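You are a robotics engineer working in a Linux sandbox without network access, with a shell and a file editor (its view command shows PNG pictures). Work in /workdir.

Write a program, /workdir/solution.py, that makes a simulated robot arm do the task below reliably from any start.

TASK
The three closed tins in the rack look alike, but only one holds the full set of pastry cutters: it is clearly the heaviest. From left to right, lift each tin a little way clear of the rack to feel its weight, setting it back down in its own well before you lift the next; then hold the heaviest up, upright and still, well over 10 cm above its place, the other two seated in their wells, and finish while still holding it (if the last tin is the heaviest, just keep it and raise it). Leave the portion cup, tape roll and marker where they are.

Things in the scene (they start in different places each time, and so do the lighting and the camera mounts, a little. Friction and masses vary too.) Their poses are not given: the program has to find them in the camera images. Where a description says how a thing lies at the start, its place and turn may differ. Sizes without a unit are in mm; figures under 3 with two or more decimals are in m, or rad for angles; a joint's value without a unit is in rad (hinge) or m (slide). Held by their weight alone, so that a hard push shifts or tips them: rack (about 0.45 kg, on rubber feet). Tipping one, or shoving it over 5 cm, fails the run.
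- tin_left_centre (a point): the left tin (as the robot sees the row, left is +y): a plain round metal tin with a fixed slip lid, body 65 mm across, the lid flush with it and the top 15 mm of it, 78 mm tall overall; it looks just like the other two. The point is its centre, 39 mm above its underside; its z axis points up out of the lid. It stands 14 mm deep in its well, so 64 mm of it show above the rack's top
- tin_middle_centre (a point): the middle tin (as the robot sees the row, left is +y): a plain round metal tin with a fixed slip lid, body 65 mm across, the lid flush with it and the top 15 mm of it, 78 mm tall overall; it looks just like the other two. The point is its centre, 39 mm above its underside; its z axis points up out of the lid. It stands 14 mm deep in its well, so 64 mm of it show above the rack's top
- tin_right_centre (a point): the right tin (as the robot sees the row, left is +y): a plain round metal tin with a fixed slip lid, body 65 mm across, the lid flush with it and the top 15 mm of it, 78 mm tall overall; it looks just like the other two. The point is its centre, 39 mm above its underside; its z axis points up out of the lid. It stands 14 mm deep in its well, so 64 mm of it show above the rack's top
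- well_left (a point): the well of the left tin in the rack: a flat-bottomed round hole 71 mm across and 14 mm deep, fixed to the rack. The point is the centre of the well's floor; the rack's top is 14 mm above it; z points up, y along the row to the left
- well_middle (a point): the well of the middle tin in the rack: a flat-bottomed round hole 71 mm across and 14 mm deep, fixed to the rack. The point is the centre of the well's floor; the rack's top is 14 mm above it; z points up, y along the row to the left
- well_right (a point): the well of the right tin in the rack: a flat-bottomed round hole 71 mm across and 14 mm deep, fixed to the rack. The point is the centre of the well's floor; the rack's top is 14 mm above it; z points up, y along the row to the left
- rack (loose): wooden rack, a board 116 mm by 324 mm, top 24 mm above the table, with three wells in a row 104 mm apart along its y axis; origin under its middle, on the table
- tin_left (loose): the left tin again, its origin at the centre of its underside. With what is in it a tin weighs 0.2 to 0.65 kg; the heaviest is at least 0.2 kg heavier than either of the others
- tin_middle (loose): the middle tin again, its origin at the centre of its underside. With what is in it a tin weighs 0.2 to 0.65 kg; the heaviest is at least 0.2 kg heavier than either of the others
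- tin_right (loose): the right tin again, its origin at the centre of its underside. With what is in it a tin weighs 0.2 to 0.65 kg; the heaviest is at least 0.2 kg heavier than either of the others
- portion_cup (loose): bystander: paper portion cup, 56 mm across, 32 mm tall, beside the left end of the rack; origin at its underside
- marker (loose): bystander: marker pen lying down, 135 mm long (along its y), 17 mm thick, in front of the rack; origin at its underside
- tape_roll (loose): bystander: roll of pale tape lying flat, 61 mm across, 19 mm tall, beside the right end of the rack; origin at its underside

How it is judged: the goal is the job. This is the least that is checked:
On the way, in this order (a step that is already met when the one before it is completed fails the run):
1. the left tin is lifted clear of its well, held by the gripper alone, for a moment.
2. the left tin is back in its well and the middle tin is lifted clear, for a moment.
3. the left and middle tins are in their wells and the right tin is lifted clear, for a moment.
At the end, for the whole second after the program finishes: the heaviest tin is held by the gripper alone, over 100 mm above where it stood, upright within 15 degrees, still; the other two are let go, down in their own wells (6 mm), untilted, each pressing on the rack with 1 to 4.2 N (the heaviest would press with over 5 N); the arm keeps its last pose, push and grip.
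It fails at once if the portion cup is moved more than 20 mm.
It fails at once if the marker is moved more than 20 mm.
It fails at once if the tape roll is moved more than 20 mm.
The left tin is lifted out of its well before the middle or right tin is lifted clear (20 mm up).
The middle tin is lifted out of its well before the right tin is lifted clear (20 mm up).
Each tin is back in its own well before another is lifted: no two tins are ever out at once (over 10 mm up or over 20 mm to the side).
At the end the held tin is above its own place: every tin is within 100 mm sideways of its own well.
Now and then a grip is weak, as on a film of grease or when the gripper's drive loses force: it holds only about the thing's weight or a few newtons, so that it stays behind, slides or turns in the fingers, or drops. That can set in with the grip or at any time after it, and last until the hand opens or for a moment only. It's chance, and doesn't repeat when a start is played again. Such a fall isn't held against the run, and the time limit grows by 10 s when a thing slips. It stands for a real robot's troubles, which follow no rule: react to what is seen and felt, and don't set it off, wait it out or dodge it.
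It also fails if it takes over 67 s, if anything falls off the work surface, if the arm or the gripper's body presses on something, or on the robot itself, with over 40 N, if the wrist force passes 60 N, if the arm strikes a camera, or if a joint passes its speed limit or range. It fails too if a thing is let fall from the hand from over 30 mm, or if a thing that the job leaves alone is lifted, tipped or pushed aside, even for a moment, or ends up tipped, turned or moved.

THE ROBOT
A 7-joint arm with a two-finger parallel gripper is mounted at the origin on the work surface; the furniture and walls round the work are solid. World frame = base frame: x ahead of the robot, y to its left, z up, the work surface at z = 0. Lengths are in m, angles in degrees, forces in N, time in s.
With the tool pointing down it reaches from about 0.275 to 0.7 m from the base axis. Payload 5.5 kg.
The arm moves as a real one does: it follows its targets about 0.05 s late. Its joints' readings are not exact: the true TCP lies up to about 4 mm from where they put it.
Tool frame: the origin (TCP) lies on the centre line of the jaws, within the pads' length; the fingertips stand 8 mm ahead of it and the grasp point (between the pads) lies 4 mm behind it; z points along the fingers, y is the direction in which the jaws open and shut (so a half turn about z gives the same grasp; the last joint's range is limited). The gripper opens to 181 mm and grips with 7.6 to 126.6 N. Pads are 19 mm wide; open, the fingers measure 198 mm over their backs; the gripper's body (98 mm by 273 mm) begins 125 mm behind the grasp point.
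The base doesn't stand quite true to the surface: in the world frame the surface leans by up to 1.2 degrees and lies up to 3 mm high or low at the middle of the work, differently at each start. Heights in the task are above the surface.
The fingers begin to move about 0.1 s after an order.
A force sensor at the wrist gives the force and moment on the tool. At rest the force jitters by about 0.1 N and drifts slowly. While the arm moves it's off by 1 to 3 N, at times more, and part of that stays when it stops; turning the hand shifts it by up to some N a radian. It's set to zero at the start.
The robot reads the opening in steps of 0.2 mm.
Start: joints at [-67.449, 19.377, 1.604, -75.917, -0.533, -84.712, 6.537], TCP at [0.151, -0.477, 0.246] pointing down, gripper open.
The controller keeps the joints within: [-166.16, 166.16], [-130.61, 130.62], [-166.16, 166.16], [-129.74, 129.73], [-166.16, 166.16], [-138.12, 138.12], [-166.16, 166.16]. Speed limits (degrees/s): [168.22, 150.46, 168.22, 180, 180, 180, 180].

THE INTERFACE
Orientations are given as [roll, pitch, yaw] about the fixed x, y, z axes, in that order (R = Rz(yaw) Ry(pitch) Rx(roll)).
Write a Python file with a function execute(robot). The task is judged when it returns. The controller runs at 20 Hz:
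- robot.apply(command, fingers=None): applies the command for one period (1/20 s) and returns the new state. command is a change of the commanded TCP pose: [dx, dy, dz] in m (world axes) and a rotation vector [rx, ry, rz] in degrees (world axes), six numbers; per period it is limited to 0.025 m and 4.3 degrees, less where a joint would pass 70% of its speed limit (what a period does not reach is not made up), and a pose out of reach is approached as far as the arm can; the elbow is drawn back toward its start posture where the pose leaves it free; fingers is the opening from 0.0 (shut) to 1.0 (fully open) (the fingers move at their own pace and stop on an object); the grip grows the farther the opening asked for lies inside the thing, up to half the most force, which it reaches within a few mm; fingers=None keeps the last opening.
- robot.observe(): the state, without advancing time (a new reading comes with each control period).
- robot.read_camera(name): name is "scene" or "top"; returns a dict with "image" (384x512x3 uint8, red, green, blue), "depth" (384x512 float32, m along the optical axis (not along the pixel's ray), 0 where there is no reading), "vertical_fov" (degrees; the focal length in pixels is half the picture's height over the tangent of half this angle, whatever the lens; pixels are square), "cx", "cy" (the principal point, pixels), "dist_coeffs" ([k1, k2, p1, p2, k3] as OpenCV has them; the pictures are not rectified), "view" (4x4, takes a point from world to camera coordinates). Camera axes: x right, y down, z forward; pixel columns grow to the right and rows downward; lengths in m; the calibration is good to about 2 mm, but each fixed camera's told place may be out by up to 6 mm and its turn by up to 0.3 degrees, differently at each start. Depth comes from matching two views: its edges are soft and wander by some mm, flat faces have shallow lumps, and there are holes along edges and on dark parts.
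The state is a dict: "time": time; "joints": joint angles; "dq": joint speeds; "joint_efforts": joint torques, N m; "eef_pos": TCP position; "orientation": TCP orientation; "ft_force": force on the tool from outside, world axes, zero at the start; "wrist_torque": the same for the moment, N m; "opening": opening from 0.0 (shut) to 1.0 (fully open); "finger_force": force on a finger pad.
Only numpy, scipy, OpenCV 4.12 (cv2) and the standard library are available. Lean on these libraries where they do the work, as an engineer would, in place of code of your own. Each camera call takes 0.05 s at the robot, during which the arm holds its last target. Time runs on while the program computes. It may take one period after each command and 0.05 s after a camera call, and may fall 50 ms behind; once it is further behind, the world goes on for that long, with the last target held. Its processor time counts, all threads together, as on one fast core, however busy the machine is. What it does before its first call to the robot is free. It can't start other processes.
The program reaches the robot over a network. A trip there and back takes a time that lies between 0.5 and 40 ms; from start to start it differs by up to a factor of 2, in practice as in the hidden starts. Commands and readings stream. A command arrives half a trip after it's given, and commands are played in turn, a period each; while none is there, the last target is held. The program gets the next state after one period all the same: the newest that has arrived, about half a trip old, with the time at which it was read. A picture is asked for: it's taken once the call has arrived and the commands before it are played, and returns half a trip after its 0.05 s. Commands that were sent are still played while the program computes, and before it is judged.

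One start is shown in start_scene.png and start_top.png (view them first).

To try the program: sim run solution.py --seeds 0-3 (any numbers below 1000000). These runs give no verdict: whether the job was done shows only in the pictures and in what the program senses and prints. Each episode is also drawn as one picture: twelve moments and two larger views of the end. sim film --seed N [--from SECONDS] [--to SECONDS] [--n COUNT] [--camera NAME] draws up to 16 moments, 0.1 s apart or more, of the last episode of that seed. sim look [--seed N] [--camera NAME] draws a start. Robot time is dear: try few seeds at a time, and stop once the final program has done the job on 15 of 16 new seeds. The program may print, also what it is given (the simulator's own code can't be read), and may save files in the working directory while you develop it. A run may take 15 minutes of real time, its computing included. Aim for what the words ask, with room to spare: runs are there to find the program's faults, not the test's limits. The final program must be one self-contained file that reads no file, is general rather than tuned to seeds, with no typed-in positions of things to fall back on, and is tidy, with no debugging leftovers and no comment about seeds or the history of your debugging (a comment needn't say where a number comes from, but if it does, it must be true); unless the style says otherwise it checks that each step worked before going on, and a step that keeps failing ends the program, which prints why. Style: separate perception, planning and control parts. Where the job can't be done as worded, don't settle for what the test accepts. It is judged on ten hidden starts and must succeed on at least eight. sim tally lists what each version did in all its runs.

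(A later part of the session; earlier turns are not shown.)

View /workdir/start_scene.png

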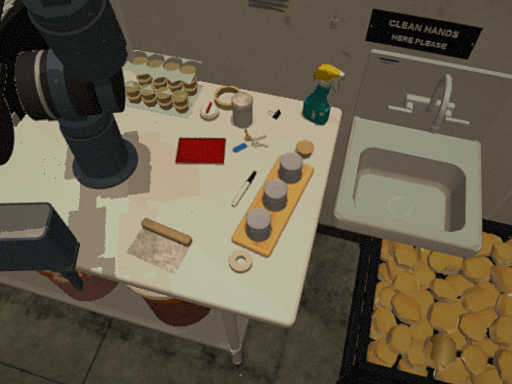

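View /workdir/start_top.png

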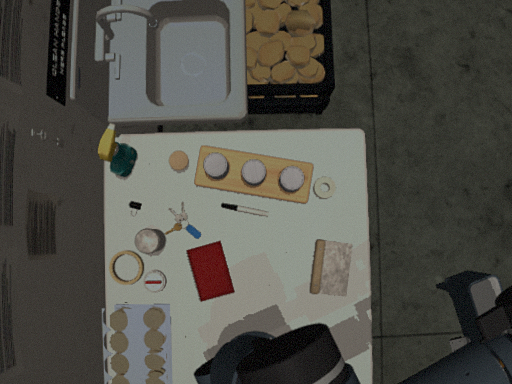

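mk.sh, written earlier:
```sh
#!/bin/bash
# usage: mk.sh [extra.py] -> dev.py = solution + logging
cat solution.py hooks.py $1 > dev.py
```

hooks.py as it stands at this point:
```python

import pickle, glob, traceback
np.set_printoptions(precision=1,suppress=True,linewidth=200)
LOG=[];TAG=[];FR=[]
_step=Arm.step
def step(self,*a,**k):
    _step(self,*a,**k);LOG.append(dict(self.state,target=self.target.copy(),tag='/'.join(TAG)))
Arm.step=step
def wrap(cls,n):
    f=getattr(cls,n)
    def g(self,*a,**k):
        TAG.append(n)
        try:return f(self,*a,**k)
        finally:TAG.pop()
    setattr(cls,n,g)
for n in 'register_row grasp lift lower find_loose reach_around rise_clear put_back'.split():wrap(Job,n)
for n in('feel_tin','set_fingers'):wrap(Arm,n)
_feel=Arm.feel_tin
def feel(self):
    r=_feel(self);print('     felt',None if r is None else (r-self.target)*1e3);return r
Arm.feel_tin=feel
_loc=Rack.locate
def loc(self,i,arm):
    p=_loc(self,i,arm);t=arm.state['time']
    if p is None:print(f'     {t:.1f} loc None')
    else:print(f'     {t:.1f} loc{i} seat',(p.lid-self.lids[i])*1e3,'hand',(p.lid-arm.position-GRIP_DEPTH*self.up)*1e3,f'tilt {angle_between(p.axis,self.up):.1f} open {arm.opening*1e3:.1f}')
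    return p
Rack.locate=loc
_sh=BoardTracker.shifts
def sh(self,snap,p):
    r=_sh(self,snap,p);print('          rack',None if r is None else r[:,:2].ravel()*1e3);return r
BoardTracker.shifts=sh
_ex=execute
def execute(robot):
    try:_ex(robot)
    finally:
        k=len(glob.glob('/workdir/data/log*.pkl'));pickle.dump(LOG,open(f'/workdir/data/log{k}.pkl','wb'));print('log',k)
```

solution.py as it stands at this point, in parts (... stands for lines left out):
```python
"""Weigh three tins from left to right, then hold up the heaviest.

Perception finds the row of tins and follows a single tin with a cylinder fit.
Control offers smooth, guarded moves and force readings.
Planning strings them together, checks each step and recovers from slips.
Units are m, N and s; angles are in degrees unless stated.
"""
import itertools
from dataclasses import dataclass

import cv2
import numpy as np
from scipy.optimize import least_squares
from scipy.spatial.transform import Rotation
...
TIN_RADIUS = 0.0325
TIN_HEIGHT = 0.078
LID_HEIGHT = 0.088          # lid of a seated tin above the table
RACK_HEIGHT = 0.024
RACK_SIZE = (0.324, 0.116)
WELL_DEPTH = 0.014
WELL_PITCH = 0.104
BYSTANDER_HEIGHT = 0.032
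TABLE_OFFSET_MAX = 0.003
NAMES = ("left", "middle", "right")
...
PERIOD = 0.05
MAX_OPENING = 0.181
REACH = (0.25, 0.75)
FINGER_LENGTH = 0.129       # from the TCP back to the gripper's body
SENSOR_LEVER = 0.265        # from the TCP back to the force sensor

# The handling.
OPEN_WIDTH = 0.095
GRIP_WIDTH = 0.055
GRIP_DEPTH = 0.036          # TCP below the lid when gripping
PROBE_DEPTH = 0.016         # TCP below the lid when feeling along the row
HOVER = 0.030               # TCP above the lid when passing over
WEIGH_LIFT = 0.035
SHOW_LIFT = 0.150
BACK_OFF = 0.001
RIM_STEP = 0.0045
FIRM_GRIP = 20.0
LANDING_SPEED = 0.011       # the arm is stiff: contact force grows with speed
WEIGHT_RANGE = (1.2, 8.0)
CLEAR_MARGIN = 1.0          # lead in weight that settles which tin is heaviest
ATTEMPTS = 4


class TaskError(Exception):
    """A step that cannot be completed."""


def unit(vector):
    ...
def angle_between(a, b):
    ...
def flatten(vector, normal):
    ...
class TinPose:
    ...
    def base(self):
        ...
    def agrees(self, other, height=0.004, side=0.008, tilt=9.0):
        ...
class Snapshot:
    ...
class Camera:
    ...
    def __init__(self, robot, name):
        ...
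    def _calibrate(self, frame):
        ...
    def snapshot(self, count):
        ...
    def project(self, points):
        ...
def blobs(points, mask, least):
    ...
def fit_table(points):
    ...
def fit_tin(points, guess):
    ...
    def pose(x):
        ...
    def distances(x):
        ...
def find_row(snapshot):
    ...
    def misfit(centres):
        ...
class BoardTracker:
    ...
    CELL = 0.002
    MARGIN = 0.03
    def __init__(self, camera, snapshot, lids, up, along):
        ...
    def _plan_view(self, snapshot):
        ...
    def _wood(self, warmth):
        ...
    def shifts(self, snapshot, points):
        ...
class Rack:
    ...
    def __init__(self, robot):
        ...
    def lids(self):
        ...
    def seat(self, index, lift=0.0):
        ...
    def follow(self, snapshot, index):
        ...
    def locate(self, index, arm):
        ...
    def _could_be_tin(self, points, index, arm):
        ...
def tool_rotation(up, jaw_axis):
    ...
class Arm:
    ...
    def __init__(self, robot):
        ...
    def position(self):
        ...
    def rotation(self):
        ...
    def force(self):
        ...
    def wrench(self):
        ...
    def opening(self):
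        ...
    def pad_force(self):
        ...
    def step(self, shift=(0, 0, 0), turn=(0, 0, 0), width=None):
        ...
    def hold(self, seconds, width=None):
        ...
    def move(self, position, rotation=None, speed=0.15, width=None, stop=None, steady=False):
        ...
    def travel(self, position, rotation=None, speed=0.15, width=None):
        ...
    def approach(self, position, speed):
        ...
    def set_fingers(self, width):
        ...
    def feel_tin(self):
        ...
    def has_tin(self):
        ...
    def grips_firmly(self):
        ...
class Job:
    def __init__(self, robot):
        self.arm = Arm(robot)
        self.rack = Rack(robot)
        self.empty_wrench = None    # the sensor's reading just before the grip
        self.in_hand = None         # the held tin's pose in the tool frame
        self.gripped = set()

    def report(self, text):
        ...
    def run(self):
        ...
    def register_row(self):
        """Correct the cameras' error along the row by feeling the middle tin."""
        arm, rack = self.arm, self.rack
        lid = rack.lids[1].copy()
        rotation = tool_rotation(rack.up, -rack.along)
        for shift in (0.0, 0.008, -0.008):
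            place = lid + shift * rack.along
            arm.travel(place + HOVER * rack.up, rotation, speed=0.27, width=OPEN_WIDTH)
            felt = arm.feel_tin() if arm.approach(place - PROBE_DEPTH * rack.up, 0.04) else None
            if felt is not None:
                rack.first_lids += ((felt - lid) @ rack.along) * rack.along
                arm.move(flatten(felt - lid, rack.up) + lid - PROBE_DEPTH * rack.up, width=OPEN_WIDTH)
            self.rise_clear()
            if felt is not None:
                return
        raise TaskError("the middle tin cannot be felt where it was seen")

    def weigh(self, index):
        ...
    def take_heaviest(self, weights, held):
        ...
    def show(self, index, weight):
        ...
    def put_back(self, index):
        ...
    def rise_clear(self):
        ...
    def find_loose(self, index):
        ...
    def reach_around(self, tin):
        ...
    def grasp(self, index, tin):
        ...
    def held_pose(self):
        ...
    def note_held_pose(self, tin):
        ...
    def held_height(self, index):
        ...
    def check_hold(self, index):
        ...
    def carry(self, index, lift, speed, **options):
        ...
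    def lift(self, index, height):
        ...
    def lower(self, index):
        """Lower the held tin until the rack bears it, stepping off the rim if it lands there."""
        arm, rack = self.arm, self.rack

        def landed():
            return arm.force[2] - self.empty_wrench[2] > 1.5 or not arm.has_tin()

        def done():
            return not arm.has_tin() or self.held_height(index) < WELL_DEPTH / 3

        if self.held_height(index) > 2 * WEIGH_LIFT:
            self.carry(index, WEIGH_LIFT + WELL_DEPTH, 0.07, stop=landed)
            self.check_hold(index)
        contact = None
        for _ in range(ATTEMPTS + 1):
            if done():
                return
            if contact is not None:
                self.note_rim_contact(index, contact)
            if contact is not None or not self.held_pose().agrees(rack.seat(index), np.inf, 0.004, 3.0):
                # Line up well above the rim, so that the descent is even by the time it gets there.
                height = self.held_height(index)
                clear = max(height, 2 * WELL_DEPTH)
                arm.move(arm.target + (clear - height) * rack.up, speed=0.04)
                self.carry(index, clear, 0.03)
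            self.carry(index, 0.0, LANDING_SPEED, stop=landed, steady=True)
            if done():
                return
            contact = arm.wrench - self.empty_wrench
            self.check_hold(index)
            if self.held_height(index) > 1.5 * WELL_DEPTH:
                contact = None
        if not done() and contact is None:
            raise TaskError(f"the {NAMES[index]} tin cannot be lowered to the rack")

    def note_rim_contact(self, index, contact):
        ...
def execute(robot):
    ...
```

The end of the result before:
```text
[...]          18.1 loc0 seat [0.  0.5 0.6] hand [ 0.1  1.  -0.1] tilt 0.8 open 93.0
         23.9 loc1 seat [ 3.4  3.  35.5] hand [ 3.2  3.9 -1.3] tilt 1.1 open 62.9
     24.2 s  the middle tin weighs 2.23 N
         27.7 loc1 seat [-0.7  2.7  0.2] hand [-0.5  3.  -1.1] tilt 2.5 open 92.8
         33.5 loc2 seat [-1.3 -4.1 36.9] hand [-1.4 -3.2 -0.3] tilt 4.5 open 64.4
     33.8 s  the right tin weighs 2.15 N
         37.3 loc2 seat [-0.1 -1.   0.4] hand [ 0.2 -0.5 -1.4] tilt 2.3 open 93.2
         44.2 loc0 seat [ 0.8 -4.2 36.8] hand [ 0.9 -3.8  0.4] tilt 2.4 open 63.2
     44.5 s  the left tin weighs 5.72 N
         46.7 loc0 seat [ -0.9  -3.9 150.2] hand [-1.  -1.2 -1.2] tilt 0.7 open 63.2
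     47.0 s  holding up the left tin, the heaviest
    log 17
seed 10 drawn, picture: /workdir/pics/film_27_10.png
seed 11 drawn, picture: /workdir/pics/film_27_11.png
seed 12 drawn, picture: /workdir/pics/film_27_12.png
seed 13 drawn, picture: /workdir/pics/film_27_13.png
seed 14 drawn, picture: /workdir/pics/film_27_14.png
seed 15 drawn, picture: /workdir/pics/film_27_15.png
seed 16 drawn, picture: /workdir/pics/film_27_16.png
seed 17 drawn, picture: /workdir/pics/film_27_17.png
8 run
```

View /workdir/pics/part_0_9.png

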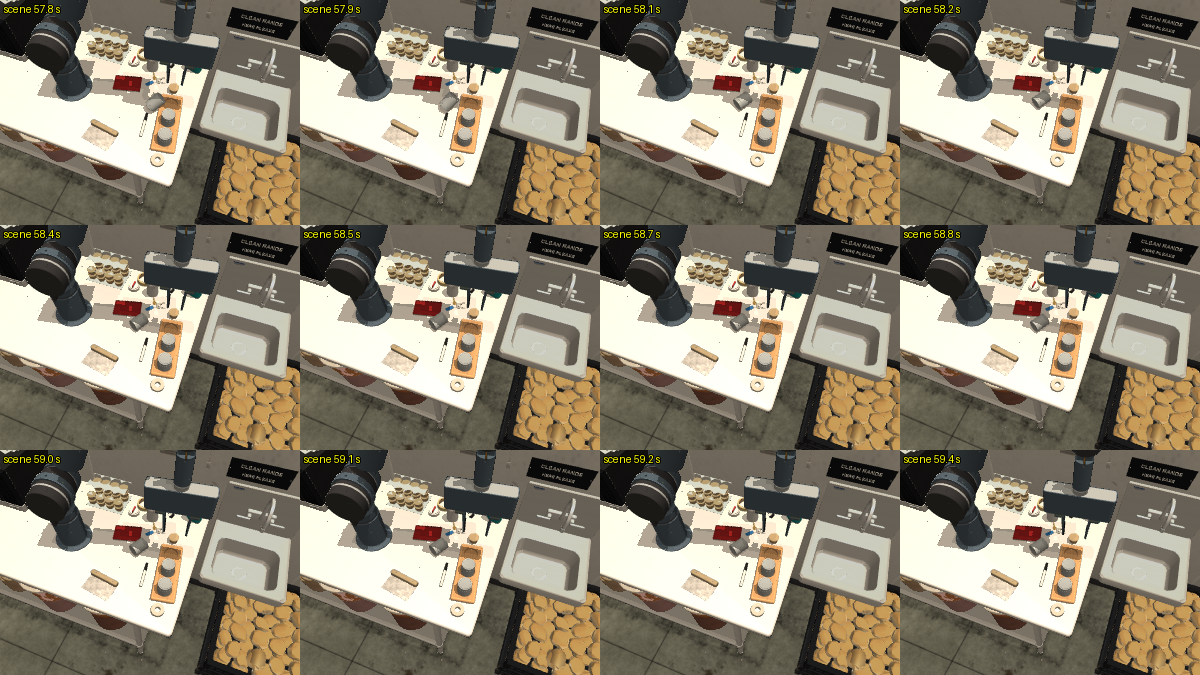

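```bash
cd /workdir; python - <<'E'
s=open('solution.py').read()
def rep(a,b):
    global s
    assert s.count(a)==1,a
    s=s.replace(a,b)
i=s.index("WEIGH_LIFT = ");j=s.index("ATTEMPTS = 4")
s=s[:i]+'''WEIGH_LIFT = 0.035
SHOW_LIFT = 0.150
LANDING_SPEED = 0.011       # the arm is stiff: contact force grows with speed
BACK_OFF = 0.001            # retreat that eases a contact
RIM_STEP = 0.0045           # sidestep after landing on a well's rim
FIRM_GRIP = 45.0            # least pad force of a sound grip
WEIGHT_RANGE = (1.2, 8.0)   # readings that a tin hanging free can give
CLEAR_MARGIN = 1.0          # lead in weight that settles which tin is heaviest
'''+s[j:]
rep("tilt=9.0","tilt=10.0")
rep("""0.07, stop=landed)
            self.check_hold(index)
""","""0.07, stop=landed)
        self.check_hold(index)
""")
rep('''Perception finds the row of tins and follows a single tin with a cylinder fit.
''','''Perception finds the row of tins, locates a single tin and follows the rack if it slides.
''')
rep("self.gripped = set()","self.gripped = set()        # the tins whose place has been felt")
rep("""                arm.move(flatten(felt - lid, rack.up) + lid - PROBE_DEPTH * rack.up, width=OPEN_WIDTH)
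            self.rise_clear()
            if felt is not None:
                return
""","""                arm.move(rack.lids[1] - PROBE_DEPTH * rack.up, width=OPEN_WIDTH)
                self.rise_clear()
                return
            arm.set_fingers(OPEN_WIDTH)
            self.rise_clear()
""")
rep("""    def agrees(self, other, height=0.004, side=0.008, tilt=10.0):
""","""    def agrees(self, other, height=0.004, side=0.008, tilt=10.0):
        \"\"\"Whether two poses are the same within these tolerances.\"\"\"
""")
open('solution.py','w').write(s)
E
sed -n '280,520p' solution.py; sim run solution.py --seeds 100-107
```

```text
        snapshot = self.camera.snapshot(2)
        self.follow(snapshot, index)
        points = snapshot.points + (self.first_lids[index] - self.scene_lids[index])
        near = snapshot.valid & (np.linalg.norm(points[..., :2] - self.lids[index, :2], axis=2) < 0.12)
        near[np.nonzero(near)] = self._could_be_tin(points[near], index, arm)
        candidates = blobs(points, near, 120)
        if not candidates:
            return None
        body = max(candidates, key=len)
        height = body @ self.up
        lid = body[height > np.percentile(height, 90) - 0.012].mean(axis=0)
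        tilts = [np.zeros(3), self.along, -self.along, self.across, -self.across]
        best, explained = None, 0
        for tilt in tilts:
            pose, count = fit_tin(body, TinPose(lid, unit(self.up + 0.35 * tilt)))
            if count > explained:
                best, explained = pose, count
            if explained > 0.85 * len(body):
                break
        if explained < 0.6 * len(body) or angle_between(best.axis, self.up) > 45:
            return None
        return best

    def _could_be_tin(self, points, index, arm):
        """Rules out the table, the rack, low things, the other tins and the hand."""
        height = (points - self.lids[index]) @ self.up + LID_HEIGHT
        keep = height > BYSTANDER_HEIGHT + 0.008
        for other in set(range(3)) - {index}:
            distance = np.linalg.norm(points[:, :2] - self.lids[other, :2], axis=1)
            keep &= (distance > TIN_RADIUS + 0.012) | (height > LID_HEIGHT + 0.012)
        x, y, z = arm.rotation.inv().apply(points - arm.position).T
        fingers = (np.abs(x) < 0.02) & (np.abs(y) > arm.opening / 2 - 0.008) & (z < 0.016)
        return keep & ~fingers & (z > 0.03 - FINGER_LENGTH)


# ------------------------------------------------------------------- control

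def tool_rotation(up, jaw_axis):
    """The orientation that points the fingers against `up` and shuts the jaws along `jaw_axis`."""
    y = unit(flatten(jaw_axis, up))
    return Rotation.from_matrix(np.column_stack([np.cross(y, -up), y, -up]))


class Arm:
    """Keeps track of the commanded pose and moves it smoothly."""

    def __init__(self, robot):
        self.robot = robot
        self.state = robot.observe()
        self.target, self.target_rotation = self.position, self.rotation

    @property
    def position(self):
        return np.array(self.state["eef_pos"])

    @property
    def rotation(self):
        return Rotation.from_euler("xyz", self.state["orientation"], degrees=True)

    @property
    def force(self):
        return np.array(self.state["ft_force"])

    @property
    def wrench(self):
        return np.r_[self.state["ft_force"], self.state["wrist_torque"]]

    @property
    def opening(self):
        return self.state["opening"] * MAX_OPENING

    @property
    def pad_force(self):
        return self.state["finger_force"]

    def step(self, shift=(0, 0, 0), turn=(0, 0, 0), width=None):
        fingers = None if width is None else width / MAX_OPENING
        self.state = self.robot.apply(np.r_[shift, turn].tolist(), fingers)
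        self.target = self.target + shift
        self.target_rotation = Rotation.from_rotvec(turn, degrees=True) * self.target_rotation

    def hold(self, seconds, width=None):
        """Stay put; gives the median wrench over that time."""
        samples = []
        for _ in range(round(seconds / PERIOD)):
            self.step(width=width)
            samples.append(self.wrench)
        return np.median(samples, axis=0)

    def move(self, position, rotation=None, speed=0.15, width=None, stop=None, steady=False):
        """Move in a line at a mean speed, easing in and out unless `steady`.

        Gives False if `stop()` ended the move; the arm then backs off a little to ease the contact.
        """
        shift = position - self.target
        turn = np.zeros(3)
        if rotation is not None:
            turn = (rotation * self.target_rotation.inv()).as_rotvec(degrees=True)
        seconds = max(np.linalg.norm(shift) / speed, np.linalg.norm(turn) / 50, 0.3)
        progress = np.linspace(0, 1, int(np.ceil(seconds / PERIOD)) + 1)
        if not steady:
            progress = (1 - np.cos(np.pi * progress)) / 2
        for share in np.diff(progress):
            self.step(shift * share, turn * share, width)
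            if stop is not None and stop():
                self.step(self.position - self.target - BACK_OFF * shift / max(np.linalg.norm(shift), 1e-9))
                return False
        return True

    def travel(self, position, rotation=None, speed=0.15, width=None):
        """A move through free space that makes up for anything the controller cut short."""
        for _ in range(ATTEMPTS):
            self.move(position, rotation, speed, width)
            self.hold(0.2)
            turn_left = np.degrees((self.target_rotation * self.rotation.inv()).magnitude())
            if np.linalg.norm(self.position - position) < 0.004 and turn_left < 1.5:
                return
            self.hold(0.2)
            rotation = self.target_rotation
            self.target, self.target_rotation = self.position, self.rotation
        raise TaskError(f"the arm cannot reach {np.round(position, 3)}")

    def approach(self, position, speed):
        """Move with an empty hand; gives False if it ran into something."""
        before = self.force
        return self.move(position, speed=speed, stop=lambda: (
            self.pad_force > 0.5 or np.linalg.norm(self.force - before) > 8.0))

    def set_fingers(self, width):
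        """Open or close to a width, waiting until the fingers are there or stand still."""
        self.hold(0.2, width)
        for _ in range(20):
            before = self.opening
            self.step(width=width)
            if abs(self.opening - width) < 0.003 or abs(self.opening - before) < 0.0003:
                return

    def feel_tin(self):
        """Close slowly until a pad meets the tin, then let go again.

        Gives the point between the jaws where the tin's axis lies, or None if nothing is there.
        """
        jaw_axis = self.rotation.apply([0, 1, 0])
        forces = []
        for width in np.arange(self.opening, GRIP_WIDTH - 0.005, -0.0012):
            forces.append(self.force)
            self.step(width=width)
            if self.pad_force > 0.1:
                break
        else:
            return None
        position, opening = self.position, self.opening
        rest = np.median(forces[-8:], axis=0)
        push = (self.force - rest) @ jaw_axis
        for _ in range(3):
            self.step(width=opening + 0.008)
            push += (self.force - rest) @ jaw_axis
        return position + np.sign(push) * max(opening / 2 - TIN_RADIUS, 0.0) * jaw_axis

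    def has_tin(self):
        return abs(self.opening - 2 * TIN_RADIUS) < 0.006

    def grips_firmly(self):
        return self.has_tin() and self.pad_force > FIRM_GRIP


# ------------------------------------------------------------------ planning

class Job:
    def __init__(self, robot):
        self.arm = Arm(robot)
        self.rack = Rack(robot)
        self.empty_wrench = None    # the sensor's reading just before the grip
        self.in_hand = None         # the held tin's pose in the tool frame
        self.gripped = set()        # the tins whose place has been felt

    def report(self, text):
        print(f"{self.arm.state['time']:5.1f} s  {text}")

    def run(self):
        self.register_row()
        weights = []
        for index in range(3):
            if index:
                self.put_back(index - 1)
            weights.append(self.weigh(index))
        held = self.take_heaviest(weights, held=2)
        self.show(held, weights[held])

    # The steps of the task.

    def register_row(self):
        """Correct the cameras' error along the row by feeling the middle tin."""
        arm, rack = self.arm, self.rack
        lid = rack.lids[1].copy()
        rotation = tool_rotation(rack.up, -rack.along)
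        for shift in (0.0, 0.008, -0.008):
            place = lid + shift * rack.along
            arm.travel(place + HOVER * rack.up, rotation, speed=0.27, width=OPEN_WIDTH)
            felt = arm.feel_tin() if arm.approach(place - PROBE_DEPTH * rack.up, 0.04) else None
            if felt is not None:
                rack.first_lids += ((felt - lid) @ rack.along) * rack.along
                arm.move(rack.lids[1] - PROBE_DEPTH * rack.up, width=OPEN_WIDTH)
                self.rise_clear()
                return
            arm.set_fingers(OPEN_WIDTH)
            self.rise_clear()
        raise TaskError("the middle tin cannot be felt where it was seen")

    def weigh(self, index):
        """Lift a tin clear of the rack and give its weight; it stays in the hand."""
        for _ in range(ATTEMPTS):
            if self.grasp(index, self.rack.seat(index)):
                weight = self.lift(index, WEIGH_LIFT)
                if weight is not None:
                    self.report(f"the {NAMES[index]} tin weighs {weight:.2f} N")
                    return weight
            self.put_back(index)
        raise TaskError(f"the {NAMES[index]} tin cannot be lifted")

    def take_heaviest(self, weights, held):
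        """Get the heaviest tin into the hand, weighing again while the lead is in doubt."""
        for _ in range(ATTEMPTS + 1):
            _, second, first = np.argsort(weights)
            if held == first and weights[first] - weights[second] > CLEAR_MARGIN:
                return held
            self.put_back(held)
            held = second if held == first else first
            weights[held] = self.weigh(held)
        raise TaskError(f"no tin is clearly the heaviest: {np.round(weights, 2)} N")

    def show(self, index, weight):
        """Raise the held tin high above its well and make sure that it stays there."""
        for _ in range(ATTEMPTS):
            felt = self.lift(index, SHOW_LIFT)
            if felt is not None and abs(felt - weight) < 1.5:
                self.report(f"holding up the {NAMES[index]} tin, the heaviest")
                return
            self.put_back(index)
            weight = self.weigh(index)
        raise TaskError(f"the {NAMES[index]} tin cannot be held up")
seed 100: ran (47.97 s, 0.12 s of it while the program computed)
  peaks (forces smoothed over 0.04 s; joint_speed as a share of its limit): {'wrist_N': 13.37, 'joint_speed': 0.45}
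  printed:
     14.5 s  the left tin weighs 2.06 N
     24.4 s  the middle tin weighs 5.44 N
     34.2 s  the right tin weighs 2.53 N
     44.1 s  the middle tin weighs 5.44 N
     46.6 s  holding up the middle tin, the heaviest
seed 101: ran (48.81 s, 0.27 s of it while the program computed)
  peaks (forces smoothed over 0.04 s; joint_speed as a share of its limit): {'wrist_N': 16.04, 'joint_speed': 0.45}
  printed:
     14.8 s  the left tin weighs 6.27 N
     24.6 s  the middle tin weighs 2.56 N
     34.1 s  the right tin weighs 2.64 N
     45.0 s  the left tin weighs 5.84 N
     47.5 s  holding up the left tin, the heaviest
seed 102: ran (52.38 s)
  peaks (forces smoothed over 0.04 s; joint_speed as a share of its limit): {'wrist_N': 8.34, 'joint_speed': 0.45}
  printed:
     14.4 s  the left tin weighs 5.34 N
     22.0 s  the middle tin is not held properly
     27.9 s  the middle tin weighs 2.54 N
     37.6 s  the right tin weighs 2.41 N
     48.5 s  the left tin weighs 5.16 N
     51.0 s  holding up the left tin, the heaviest
seed 103: ran (52.55 s, 0.17 s of it while the program computed)
  peaks (forces smoothed over 0.04 s; joint_speed as a share of its limit): {'wrist_N': 20.01, 'joint_speed': 0.45}
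  printed:
     14.5 s  the left tin weighs 5.48 N
     22.2 s  the middle tin is not held properly
     28.1 s  the middle tin weighs 2.62 N
     37.8 s  the right tin weighs 2.38 N
     48.7 s  the left tin weighs 5.31 N
     51.2 s  holding up the left tin, the heaviest
seed 104: ran (47.89 s)
  peaks (forces smoothed over 0.04 s; joint_speed as a share of its limit): {'wrist_N': 23.05, 'joint_speed': 0.46}
  printed:
     14.6 s  the left tin weighs 2.74 N
     24.4 s  the middle tin weighs 5.63 N
     34.2 s  the right tin weighs 2.67 N
     44.0 s  the middle tin weighs 5.69 N
     46.6 s  holding up the middle tin, the heaviest
seed 105: ran (48.48 s, 0.13 s of it while the program computed)
  peaks (forces smoothed over 0.04 s; joint_speed as a share of its limit): {'wrist_N': 8.21, 'joint_speed': 0.45}
  printed:
     15.0 s  the left tin weighs 2.11 N
     24.9 s  the middle tin weighs 6.02 N
     34.7 s  the right tin weighs 2.69 N
     44.6 s  the middle tin weighs 5.67 N
     47.1 s  holding up the middle tin, the heaviest
seed 106: ran (51.07 s, 0.07 s of it while the program computed)
  peaks (forces smoothed over 0.04 s; joint_speed as a share of its limit): {'wrist_N': 24.28, 'joint_speed': 0.45}
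  printed:
     12.2 s  the left tin is not held properly
     17.9 s  the left tin weighs 2.62 N
     27.7 s  the middle tin weighs 5.95 N
     37.3 s  the right tin weighs 2.82 N
     47.2 s  the middle tin weighs 6.05 N
     49.7 s  holding up the middle tin, the heaviest
seed 107: ran (48.32 s, 0.42 s of it while the program computed)
  peaks (forces smoothed over 0.04 s; joint_speed as a share of its limit): {'wrist_N': 8.59, 'joint_speed': 0.44}
  printed:
     14.9 s  the left tin weighs 2.55 N
     24.7 s  the middle tin weighs 6.13 N
     34.5 s  the right tin weighs 2.44 N
     44.5 s  the middle tin weighs 6.10 N
     47.0 s  holding up the middle tin, the heaviest
seed 100 drawn, picture: /workdir/pics/film_35_100.png
seed 101 drawn, picture: /workdir/pics/film_35_101.png
seed 102 drawn, picture: /workdir/pics/film_35_102.png
seed 103 drawn, picture: /workdir/pics/film_35_103.png
seed 104 drawn, picture: /workdir/pics/film_35_104.png
seed 105 drawn, picture: /workdir/pics/film_35_105.png
seed 106 drawn, picture: /workdir/pics/film_35_106.png
seed 107 drawn, picture: /workdir/pics/film_35_107.png
8 run
```

```bash
cd /workdir; sim run solution.py --seeds 108-115 | grep -v -E "printed|drawn"; python - <<'E'
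import cv2,glob,numpy as np,pickle
for k in range(10,18):
    log=pickle.load(open(f'data/log{k}.pkl','rb'));print(k,[(round(s['time'],2),round(s['finger_force'])) for s in log if s['tag'].endswith('lift') and s['finger_force']<60])
T=[]
for s in range(100,116):
    im=cv2.imread(sorted(glob.glob(f'pics/film_*_{s}.png'))[-1])[675:,600:][30:370,230:450]
    im=cv2.resize(im,None,fx=1.15,fy=1.15);cv2.putText(im,str(s),(5,20),0,.7,(0,255,255),2);T.append(im)
cv2.imwrite('ends.png',np.vstack([np.hstack(T[:8]),np.hstack(T[8:])]))
E
```

View /workdir/ends.png

```text
seed 108: ran (49.07 s, 0.12 s of it while the program computed)
  peaks (forces smoothed over 0.04 s; joint_speed as a share of its limit): {'wrist_N': 7.58, 'joint_speed': 0.45}
     14.7 s  the left tin weighs 5.86 N
     24.4 s  the middle tin weighs 2.93 N
     34.3 s  the right tin weighs 2.73 N
     45.2 s  the left tin weighs 5.67 N
     47.7 s  holding up the left tin, the heaviest
seed 109: ran (42.23 s, 0.21 s of it while the program computed)
  peaks (forces smoothed over 0.04 s; joint_speed as a share of its limit): {'wrist_N': 6.52, 'joint_speed': 0.45}
     12.6 s  the left tin is not held properly
     18.6 s  the left tin weighs 3.06 N
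     28.4 s  the middle tin weighs 3.40 N
     38.4 s  the right tin weighs 5.48 N
     40.9 s  holding up the right tin, the heaviest
seed 110: ran (61.1 s, 0.29 s of it while the program computed)
  peaks (forces smoothed over 0.04 s; joint_speed as a share of its limit): {'wrist_N': 9.36, 'joint_speed': 0.45}
     14.9 s  the left tin weighs 6.76 N
     24.7 s  the middle tin weighs 2.59 N
     32.4 s  the right tin is not held properly
     36.3 s  the right tin is not held properly
     40.1 s  the right tin is not held properly
     46.2 s  the right tin weighs 3.22 N
     57.2 s  the left tin weighs 6.00 N
     59.8 s  holding up the left tin, the heaviest
seed 111: ran (38.88 s, 0.13 s of it while the program computed)
  peaks (forces smoothed over 0.04 s; joint_speed as a share of its limit): {'wrist_N': 7.49, 'joint_speed': 0.45}
     15.1 s  the left tin weighs 2.54 N
     25.1 s  the middle tin weighs 1.83 N
     35.0 s  the right tin weighs 5.64 N
     37.5 s  holding up the right tin, the heaviest
seed 112: ran (38.74 s, 0.28 s of it while the program computed)
  peaks (forces smoothed over 0.04 s; joint_speed as a share of its limit): {'wrist_N': 11.35, 'joint_speed': 0.45}
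     15.2 s  the left tin weighs 2.20 N
     25.0 s  the middle tin weighs 2.60 N
     34.9 s  the right tin weighs 5.44 N
     37.4 s  holding up the right tin, the heaviest
seed 113: ran (38.72 s, 0.26 s of it while the program computed)
  peaks (forces smoothed over 0.04 s; joint_speed as a share of its limit): {'wrist_N': 6.93, 'joint_speed': 0.45}
     15.2 s  the left tin weighs 2.39 N
     25.0 s  the middle tin weighs 3.00 N
     34.9 s  the right tin weighs 5.77 N
     37.4 s  holding up the right tin, the heaviest
seed 114: ran (38.06 s, 0.23 s of it while the program computed)
  peaks (forces smoothed over 0.04 s; joint_speed as a share of its limit): {'wrist_N': 20.62, 'joint_speed': 0.46}
     14.5 s  the left tin weighs 2.38 N
     24.4 s  the middle tin weighs 2.13 N
     34.2 s  the right tin weighs 5.25 N
     36.7 s  holding up the right tin, the heaviest
seed 115: ran (38.6 s, 0.3 s of it while the program computed)
  peaks (forces smoothed over 0.04 s; joint_speed as a share of its limit): {'wrist_N': 6.16, 'joint_speed': 0.45}
     14.7 s  the left tin weighs 2.05 N
     24.7 s  the middle tin weighs 2.62 N
     34.7 s  the right tin weighs 5.22 N
     37.3 s  holding up the right tin, the heaviest
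8 run
10 []
11 []
12 []
13 [(12.46, 27), (12.51, 10), (12.56, 9)]
14 []
15 []
16 []
17 []
```

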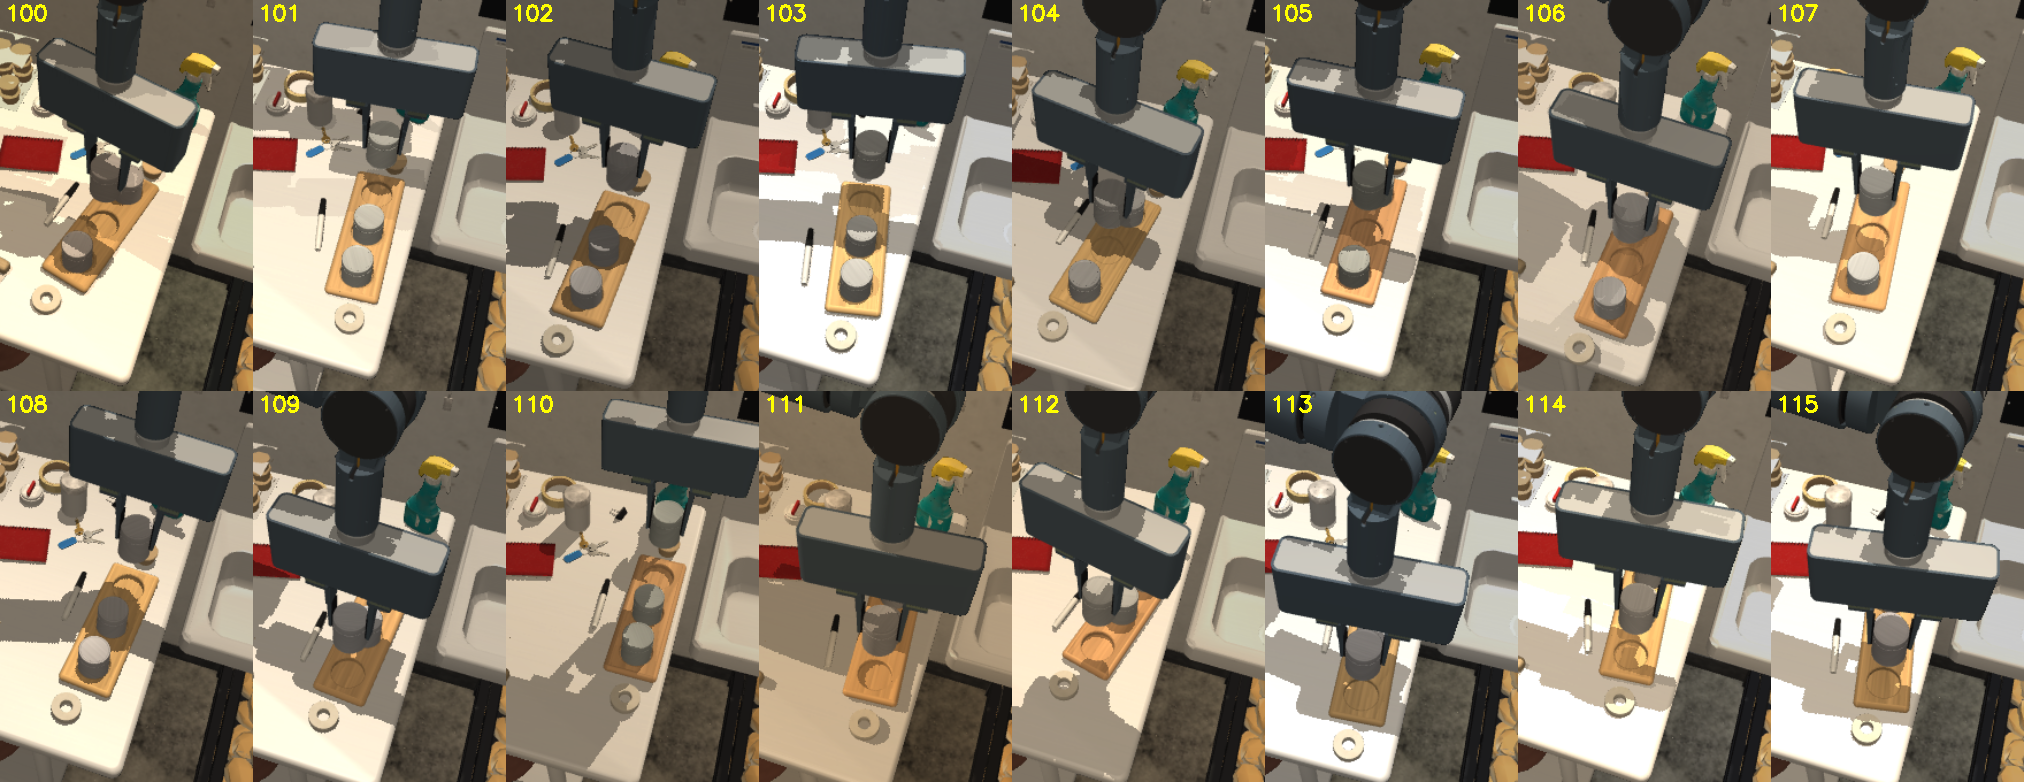

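```bash
cd /workdir; cp solution.py v_final1.py; ./mk.sh rimlog.py; sim run dev.py --seeds 110 | grep -v " rack " ; sim run dev.py --seeds 102 | grep -E "seed|  the|log"; python - <<'E'
import pickle,glob
n=len(glob.glob('data/log*.pkl'))
for k in range(10,n):
    log=pickle.load(open(f'data/log{k}.pkl','rb'))
    print(k)
    for i in range(1,len(log)):
        if log[i]['tag']=='lift' and log[i-1]['tag']=='grasp' and (k>=n-2 or log[i-3]['finger_force']<60):print('  ',round(log[i]['time'],1),[(round(s['opening']*181,1),round(s['finger_force'])) for s in log[i-6:i+5]])
E
```

```text
seed 110: ran (50.08 s, 0.48 s of it while the program computed)
  peaks (forces smoothed over 0.04 s; joint_speed as a share of its limit): {'wrist_N': 9.28, 'joint_speed': 0.45}
  printed:
         felt [ 0.7 -0.3  0.4]
         felt [ 3.9 -0.3  0.4]
         14.8 loc0 seat [-2.8  2.  37. ] hand [-3.5  2.  -0. ] tilt 1.0 open 63.0
     15.3 s  the left tin weighs 6.12 N
         15.3 loc0 seat [-4.4  2.1 36.4] hand [-4.2  2.4  0.1] tilt 2.4 open 63.0
         19.1 loc0 seat [-0.5  3.   0.1] hand [-0.4  3.3 -0.7] tilt 3.3 open 92.5
         felt [ 1.4 -1.2  0.5]
         24.9 loc1 seat [-2.8 -1.5 36. ] hand [-2.4 -1.3 -1.5] tilt 2.0 open 64.3
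     25.2 s  the middle tin weighs 2.82 N
         25.2 loc1 seat [ 0.1 -1.9 35.3] hand [ 0.5 -1.6 -2.2] tilt 1.3 open 64.3
         29.0 loc1 seat [ 1.  -2.   0.8] hand [ 1.2 -1.6 -1.2] tilt 1.0 open 92.8
         felt [-0.1  0.3  0.1]
         34.8 loc2 seat [-3.  -2.3 35.9] hand [-2.6 -1.8 -0.2] tilt 3.6 open 64.4
     35.1 s  the right tin weighs 2.89 N
         35.1 loc2 seat [ 0.1 -2.  35.9] hand [ 0.4 -1.6 -0.3] tilt 0.9 open 64.4
         38.9 loc2 seat [-1.5 -1.5  0.7] hand [-1.3 -1.  -0. ] tilt 3.8 open 92.8
         felt [ 0.1 -0.5  0.3]
         45.8 loc0 seat [-3.6  1.9 36.6] hand [-2.9  2.  -0.1] tilt 0.2 open 62.9
     46.2 s  the left tin weighs 6.27 N
         48.4 loc0 seat [ -7.3   1.9 152.9] hand [-5.1  2.6  1.2] tilt 1.1 open 62.9
     48.7 s  holding up the left tin, the heaviest
    log 18
seed 110 drawn, picture: /workdir/pics/film_44_110.png
1 run
seed 102: ran (48.91 s, 0.31 s of it while the program computed)
     14.5 s  the left tin weighs 5.34 N
     24.4 s  the middle tin weighs 2.87 N
     34.2 s  the right tin weighs 2.96 N
     45.1 s  the left tin weighs 5.38 N
    log 19
seed 102 drawn, picture: /workdir/pics/film_45_102.png
10
11
12
13
14
15
16
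17
18
   13.0 [(69.1, 0), (67.7, 0), (67.0, 0), (63.0, 63), (63.0, 63), (63.0, 63), (63.0, 63), (63.0, 63), (63.0, 63), (63.0, 63), (63.0, 63)]
   23.0 [(69.1, 0), (67.7, 0), (67.0, 0), (64.3, 63), (64.3, 63), (64.3, 63), (64.3, 63), (64.3, 63), (64.3, 63), (64.3, 63), (64.3, 63)]
   32.9 [(69.1, 0), (67.7, 0), (67.0, 0), (64.4, 63), (64.4, 63), (64.4, 63), (64.4, 63), (64.4, 63), (64.4, 63), (64.4, 63), (64.4, 63)]
   43.9 [(69.1, 0), (67.7, 0), (67.0, 0), (62.9, 63), (62.9, 63), (62.9, 63), (62.9, 63), (62.9, 63), (62.9, 63), (62.9, 63), (62.9, 63)]
19
   12.2 [(68.8, 0), (67.6, 0), (66.4, 0), (64.3, 63), (64.3, 63), (64.3, 63), (64.3, 63), (64.3, 63), (64.3, 63), (64.3, 63), (64.3, 63)]
   22.2 [(68.8, 1), (67.6, 1), (66.4, 1), (64.4, 63), (64.4, 63), (64.4, 63), (64.4, 63), (64.4, 63), (64.4, 63), (64.4, 63), (64.4, 63)]
   31.9 [(68.8, 0), (67.6, 0), (66.4, 0), (63.0, 63), (63.0, 63), (63.0, 63), (63.0, 63), (63.0, 63), (63.0, 63), (63.0, 63), (63.0, 63)]
   42.8 [(68.8, 0), (67.6, 0), (66.4, 0), (64.3, 63), (64.3, 63), (64.3, 63), (64.3, 63), (64.3, 63), (64.3, 63), (64.3, 63), (64.3, 63)]
```

```bash
cd /workdir; python - <<'E'
s=open('solution.py').read()
s=s.replace("ATTEMPTS = 4\n","ATTEMPTS = 4\nLIFT_ATTEMPTS = 7           # weak grips can come several in a row\n")
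a='''it stays in the hand."""
        for _ in range(ATTEMPTS):'''
assert s.count(a)==1
s=s.replace(a,a.replace("(ATTEMPTS)","(LIFT_ATTEMPTS)"))
open('solution.py','w').write(s)
E
diff v_final1.py solution.py; sim run solution.py --seeds 200-201; sim tally | tail -20
```

```text
49a50
> LIFT_ATTEMPTS = 7           # weak grips can come several in a row
491c492
<         for _ in range(ATTEMPTS):
---
>         for _ in range(LIFT_ATTEMPTS):
seed 200: ran (51.43 s)
  peaks (forces smoothed over 0.04 s; joint_speed as a share of its limit): {'wrist_N': 11.8, 'joint_speed': 0.45}
  printed:
     14.3 s  the left tin weighs 2.28 N
     24.2 s  the middle tin weighs 5.36 N
     34.1 s  the right tin weighs 2.63 N
     41.7 s  the middle tin is not held properly
     47.5 s  the middle tin weighs 4.56 N
     50.1 s  holding up the middle tin, the heaviest
seed 201: ran (49.12 s, 0.07 s of it while the program computed)
  peaks (forces smoothed over 0.04 s; joint_speed as a share of its limit): {'wrist_N': 7.7, 'joint_speed': 0.45}
  printed:
     14.8 s  the left tin weighs 6.18 N
     24.4 s  the middle tin weighs 2.97 N
     34.3 s  the right tin weighs 3.25 N
     45.2 s  the left tin weighs 5.99 N
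     47.8 s  holding up the left tin, the heaviest
seed 200 drawn, picture: /workdir/pics/film_47_200.png
seed 201 drawn, picture: /workdir/pics/film_47_201.png
2 run
version 1, cap.py: 8 runs, on seeds 0-7; peak wrist force 0 N, highest fall 0 mm, largest shift of a thing to be left alone 0 mm
version 2, exp1.py: 1 runs, on seeds 0; peak wrist force 10 N, highest fall 1 mm, largest shift of a thing to be left alone 17 mm
version 3, dev.py: 1 runs, on seeds 1; peak wrist force 47 N, highest fall 0 mm, largest shift of a thing to be left alone 150 mm
version 4, dev.py: 4 runs, on seeds 2-5; peak wrist force 48 N, highest fall 1 mm, largest shift of a thing to be left alone 151 mm
version 5, dev.py: 1 runs, on seeds 4; peak wrist force 22 N, highest fall 1 mm, largest shift of a thing to be left alone 28 mm
version 6, dev.py: 2 runs, on seeds 6-7; peak wrist force 19 N, highest fall 2 mm, largest shift of a thing to be left alone 151 mm
version 7, dev.py: 2 runs, on seeds 8-9; peak wrist force 27 N, highest fall 103 mm, largest shift of a thing to be left alone 192 mm
version 8, dev.py: 8 runs, on seeds 10-17; peak wrist force 26 N, highest fall 0 mm, largest shift of a thing to be left alone 151 mm
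version 9, solution.py: 16 runs, on seeds 100-115; peak wrist force 24 N, highest fall 0 mm, largest shift of a thing to be left alone 151 mm
version 10, dev.py: 2 runs, on seeds 102,110; peak wrist force 9 N, highest fall 0 mm, largest shift of a thing to be left alone 151 mm
version 11, solution.py as it stands: 2 runs, on seeds 200-201; peak wrist force 12 N, highest fall 0 mm, largest shift of a thing to be left alone 151 mm
```

View /workdir/pics/film_47_200.png

View /workdir/pics/film_47_201.png

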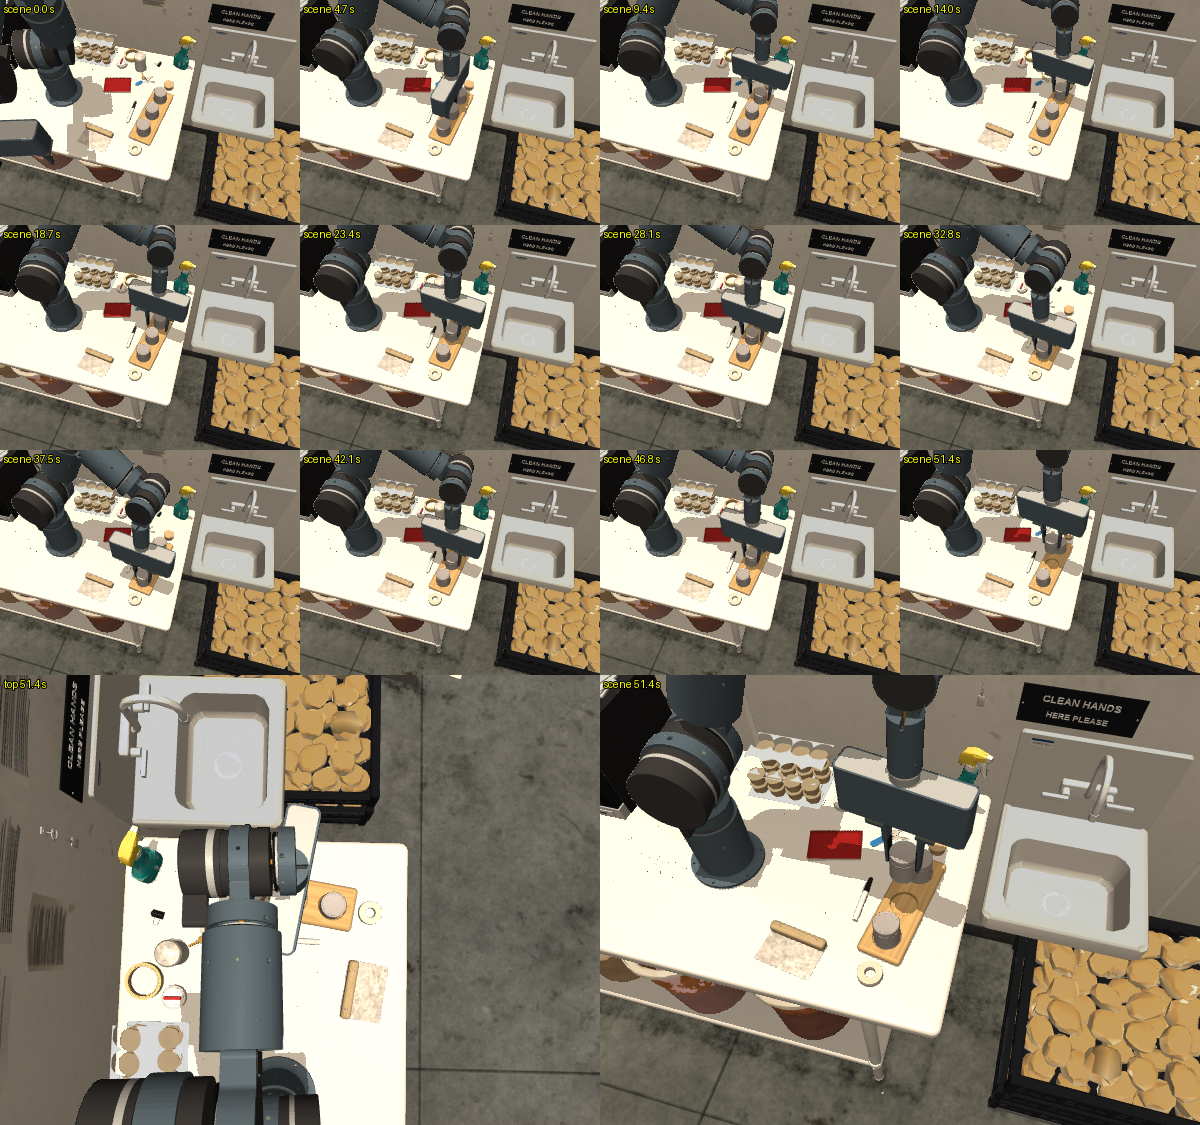

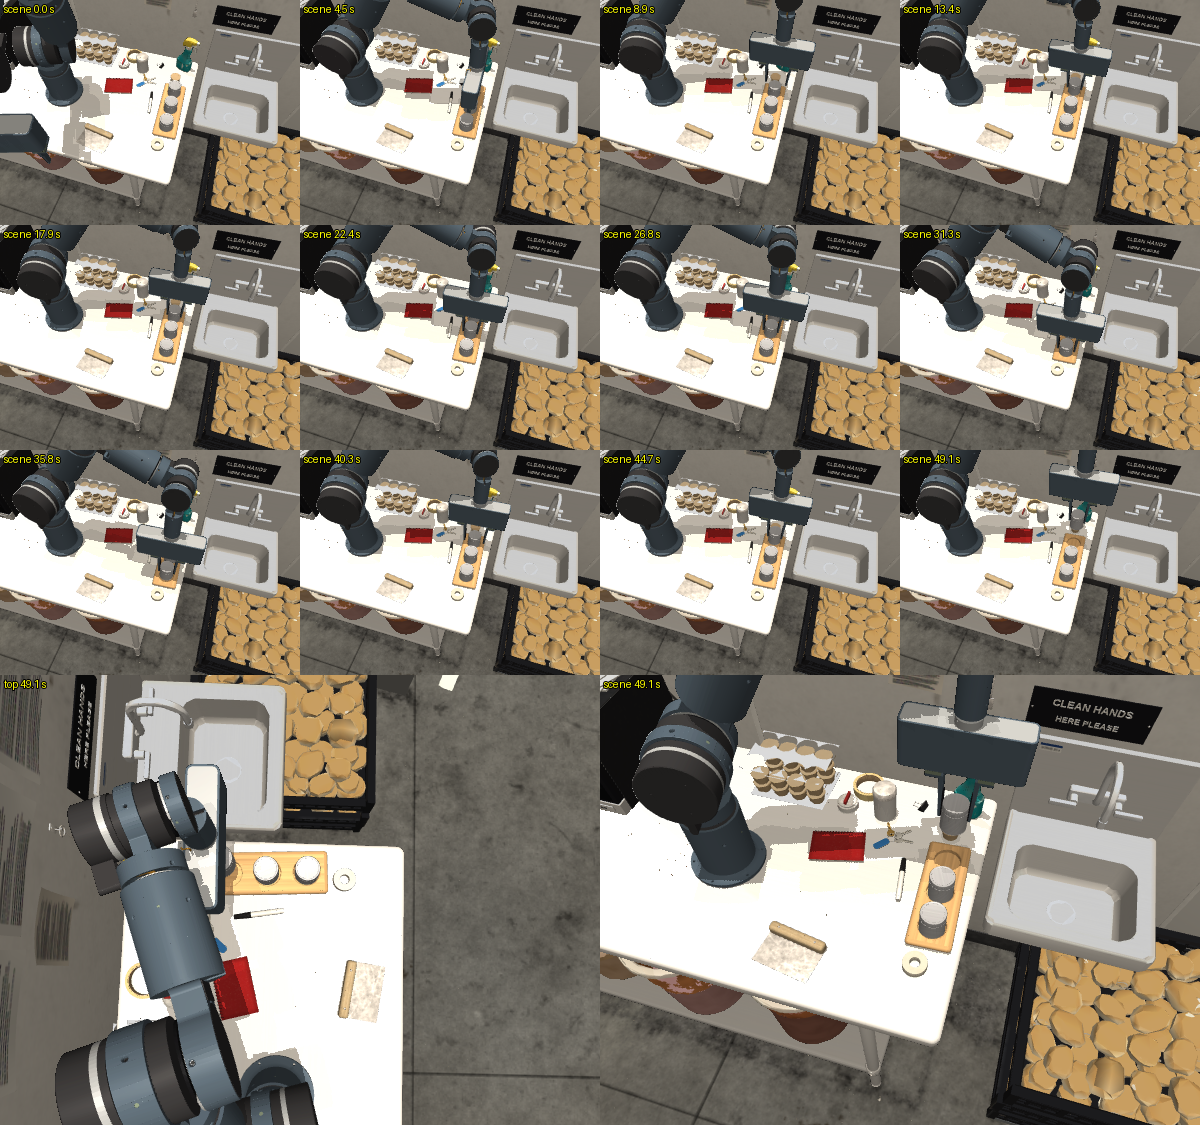

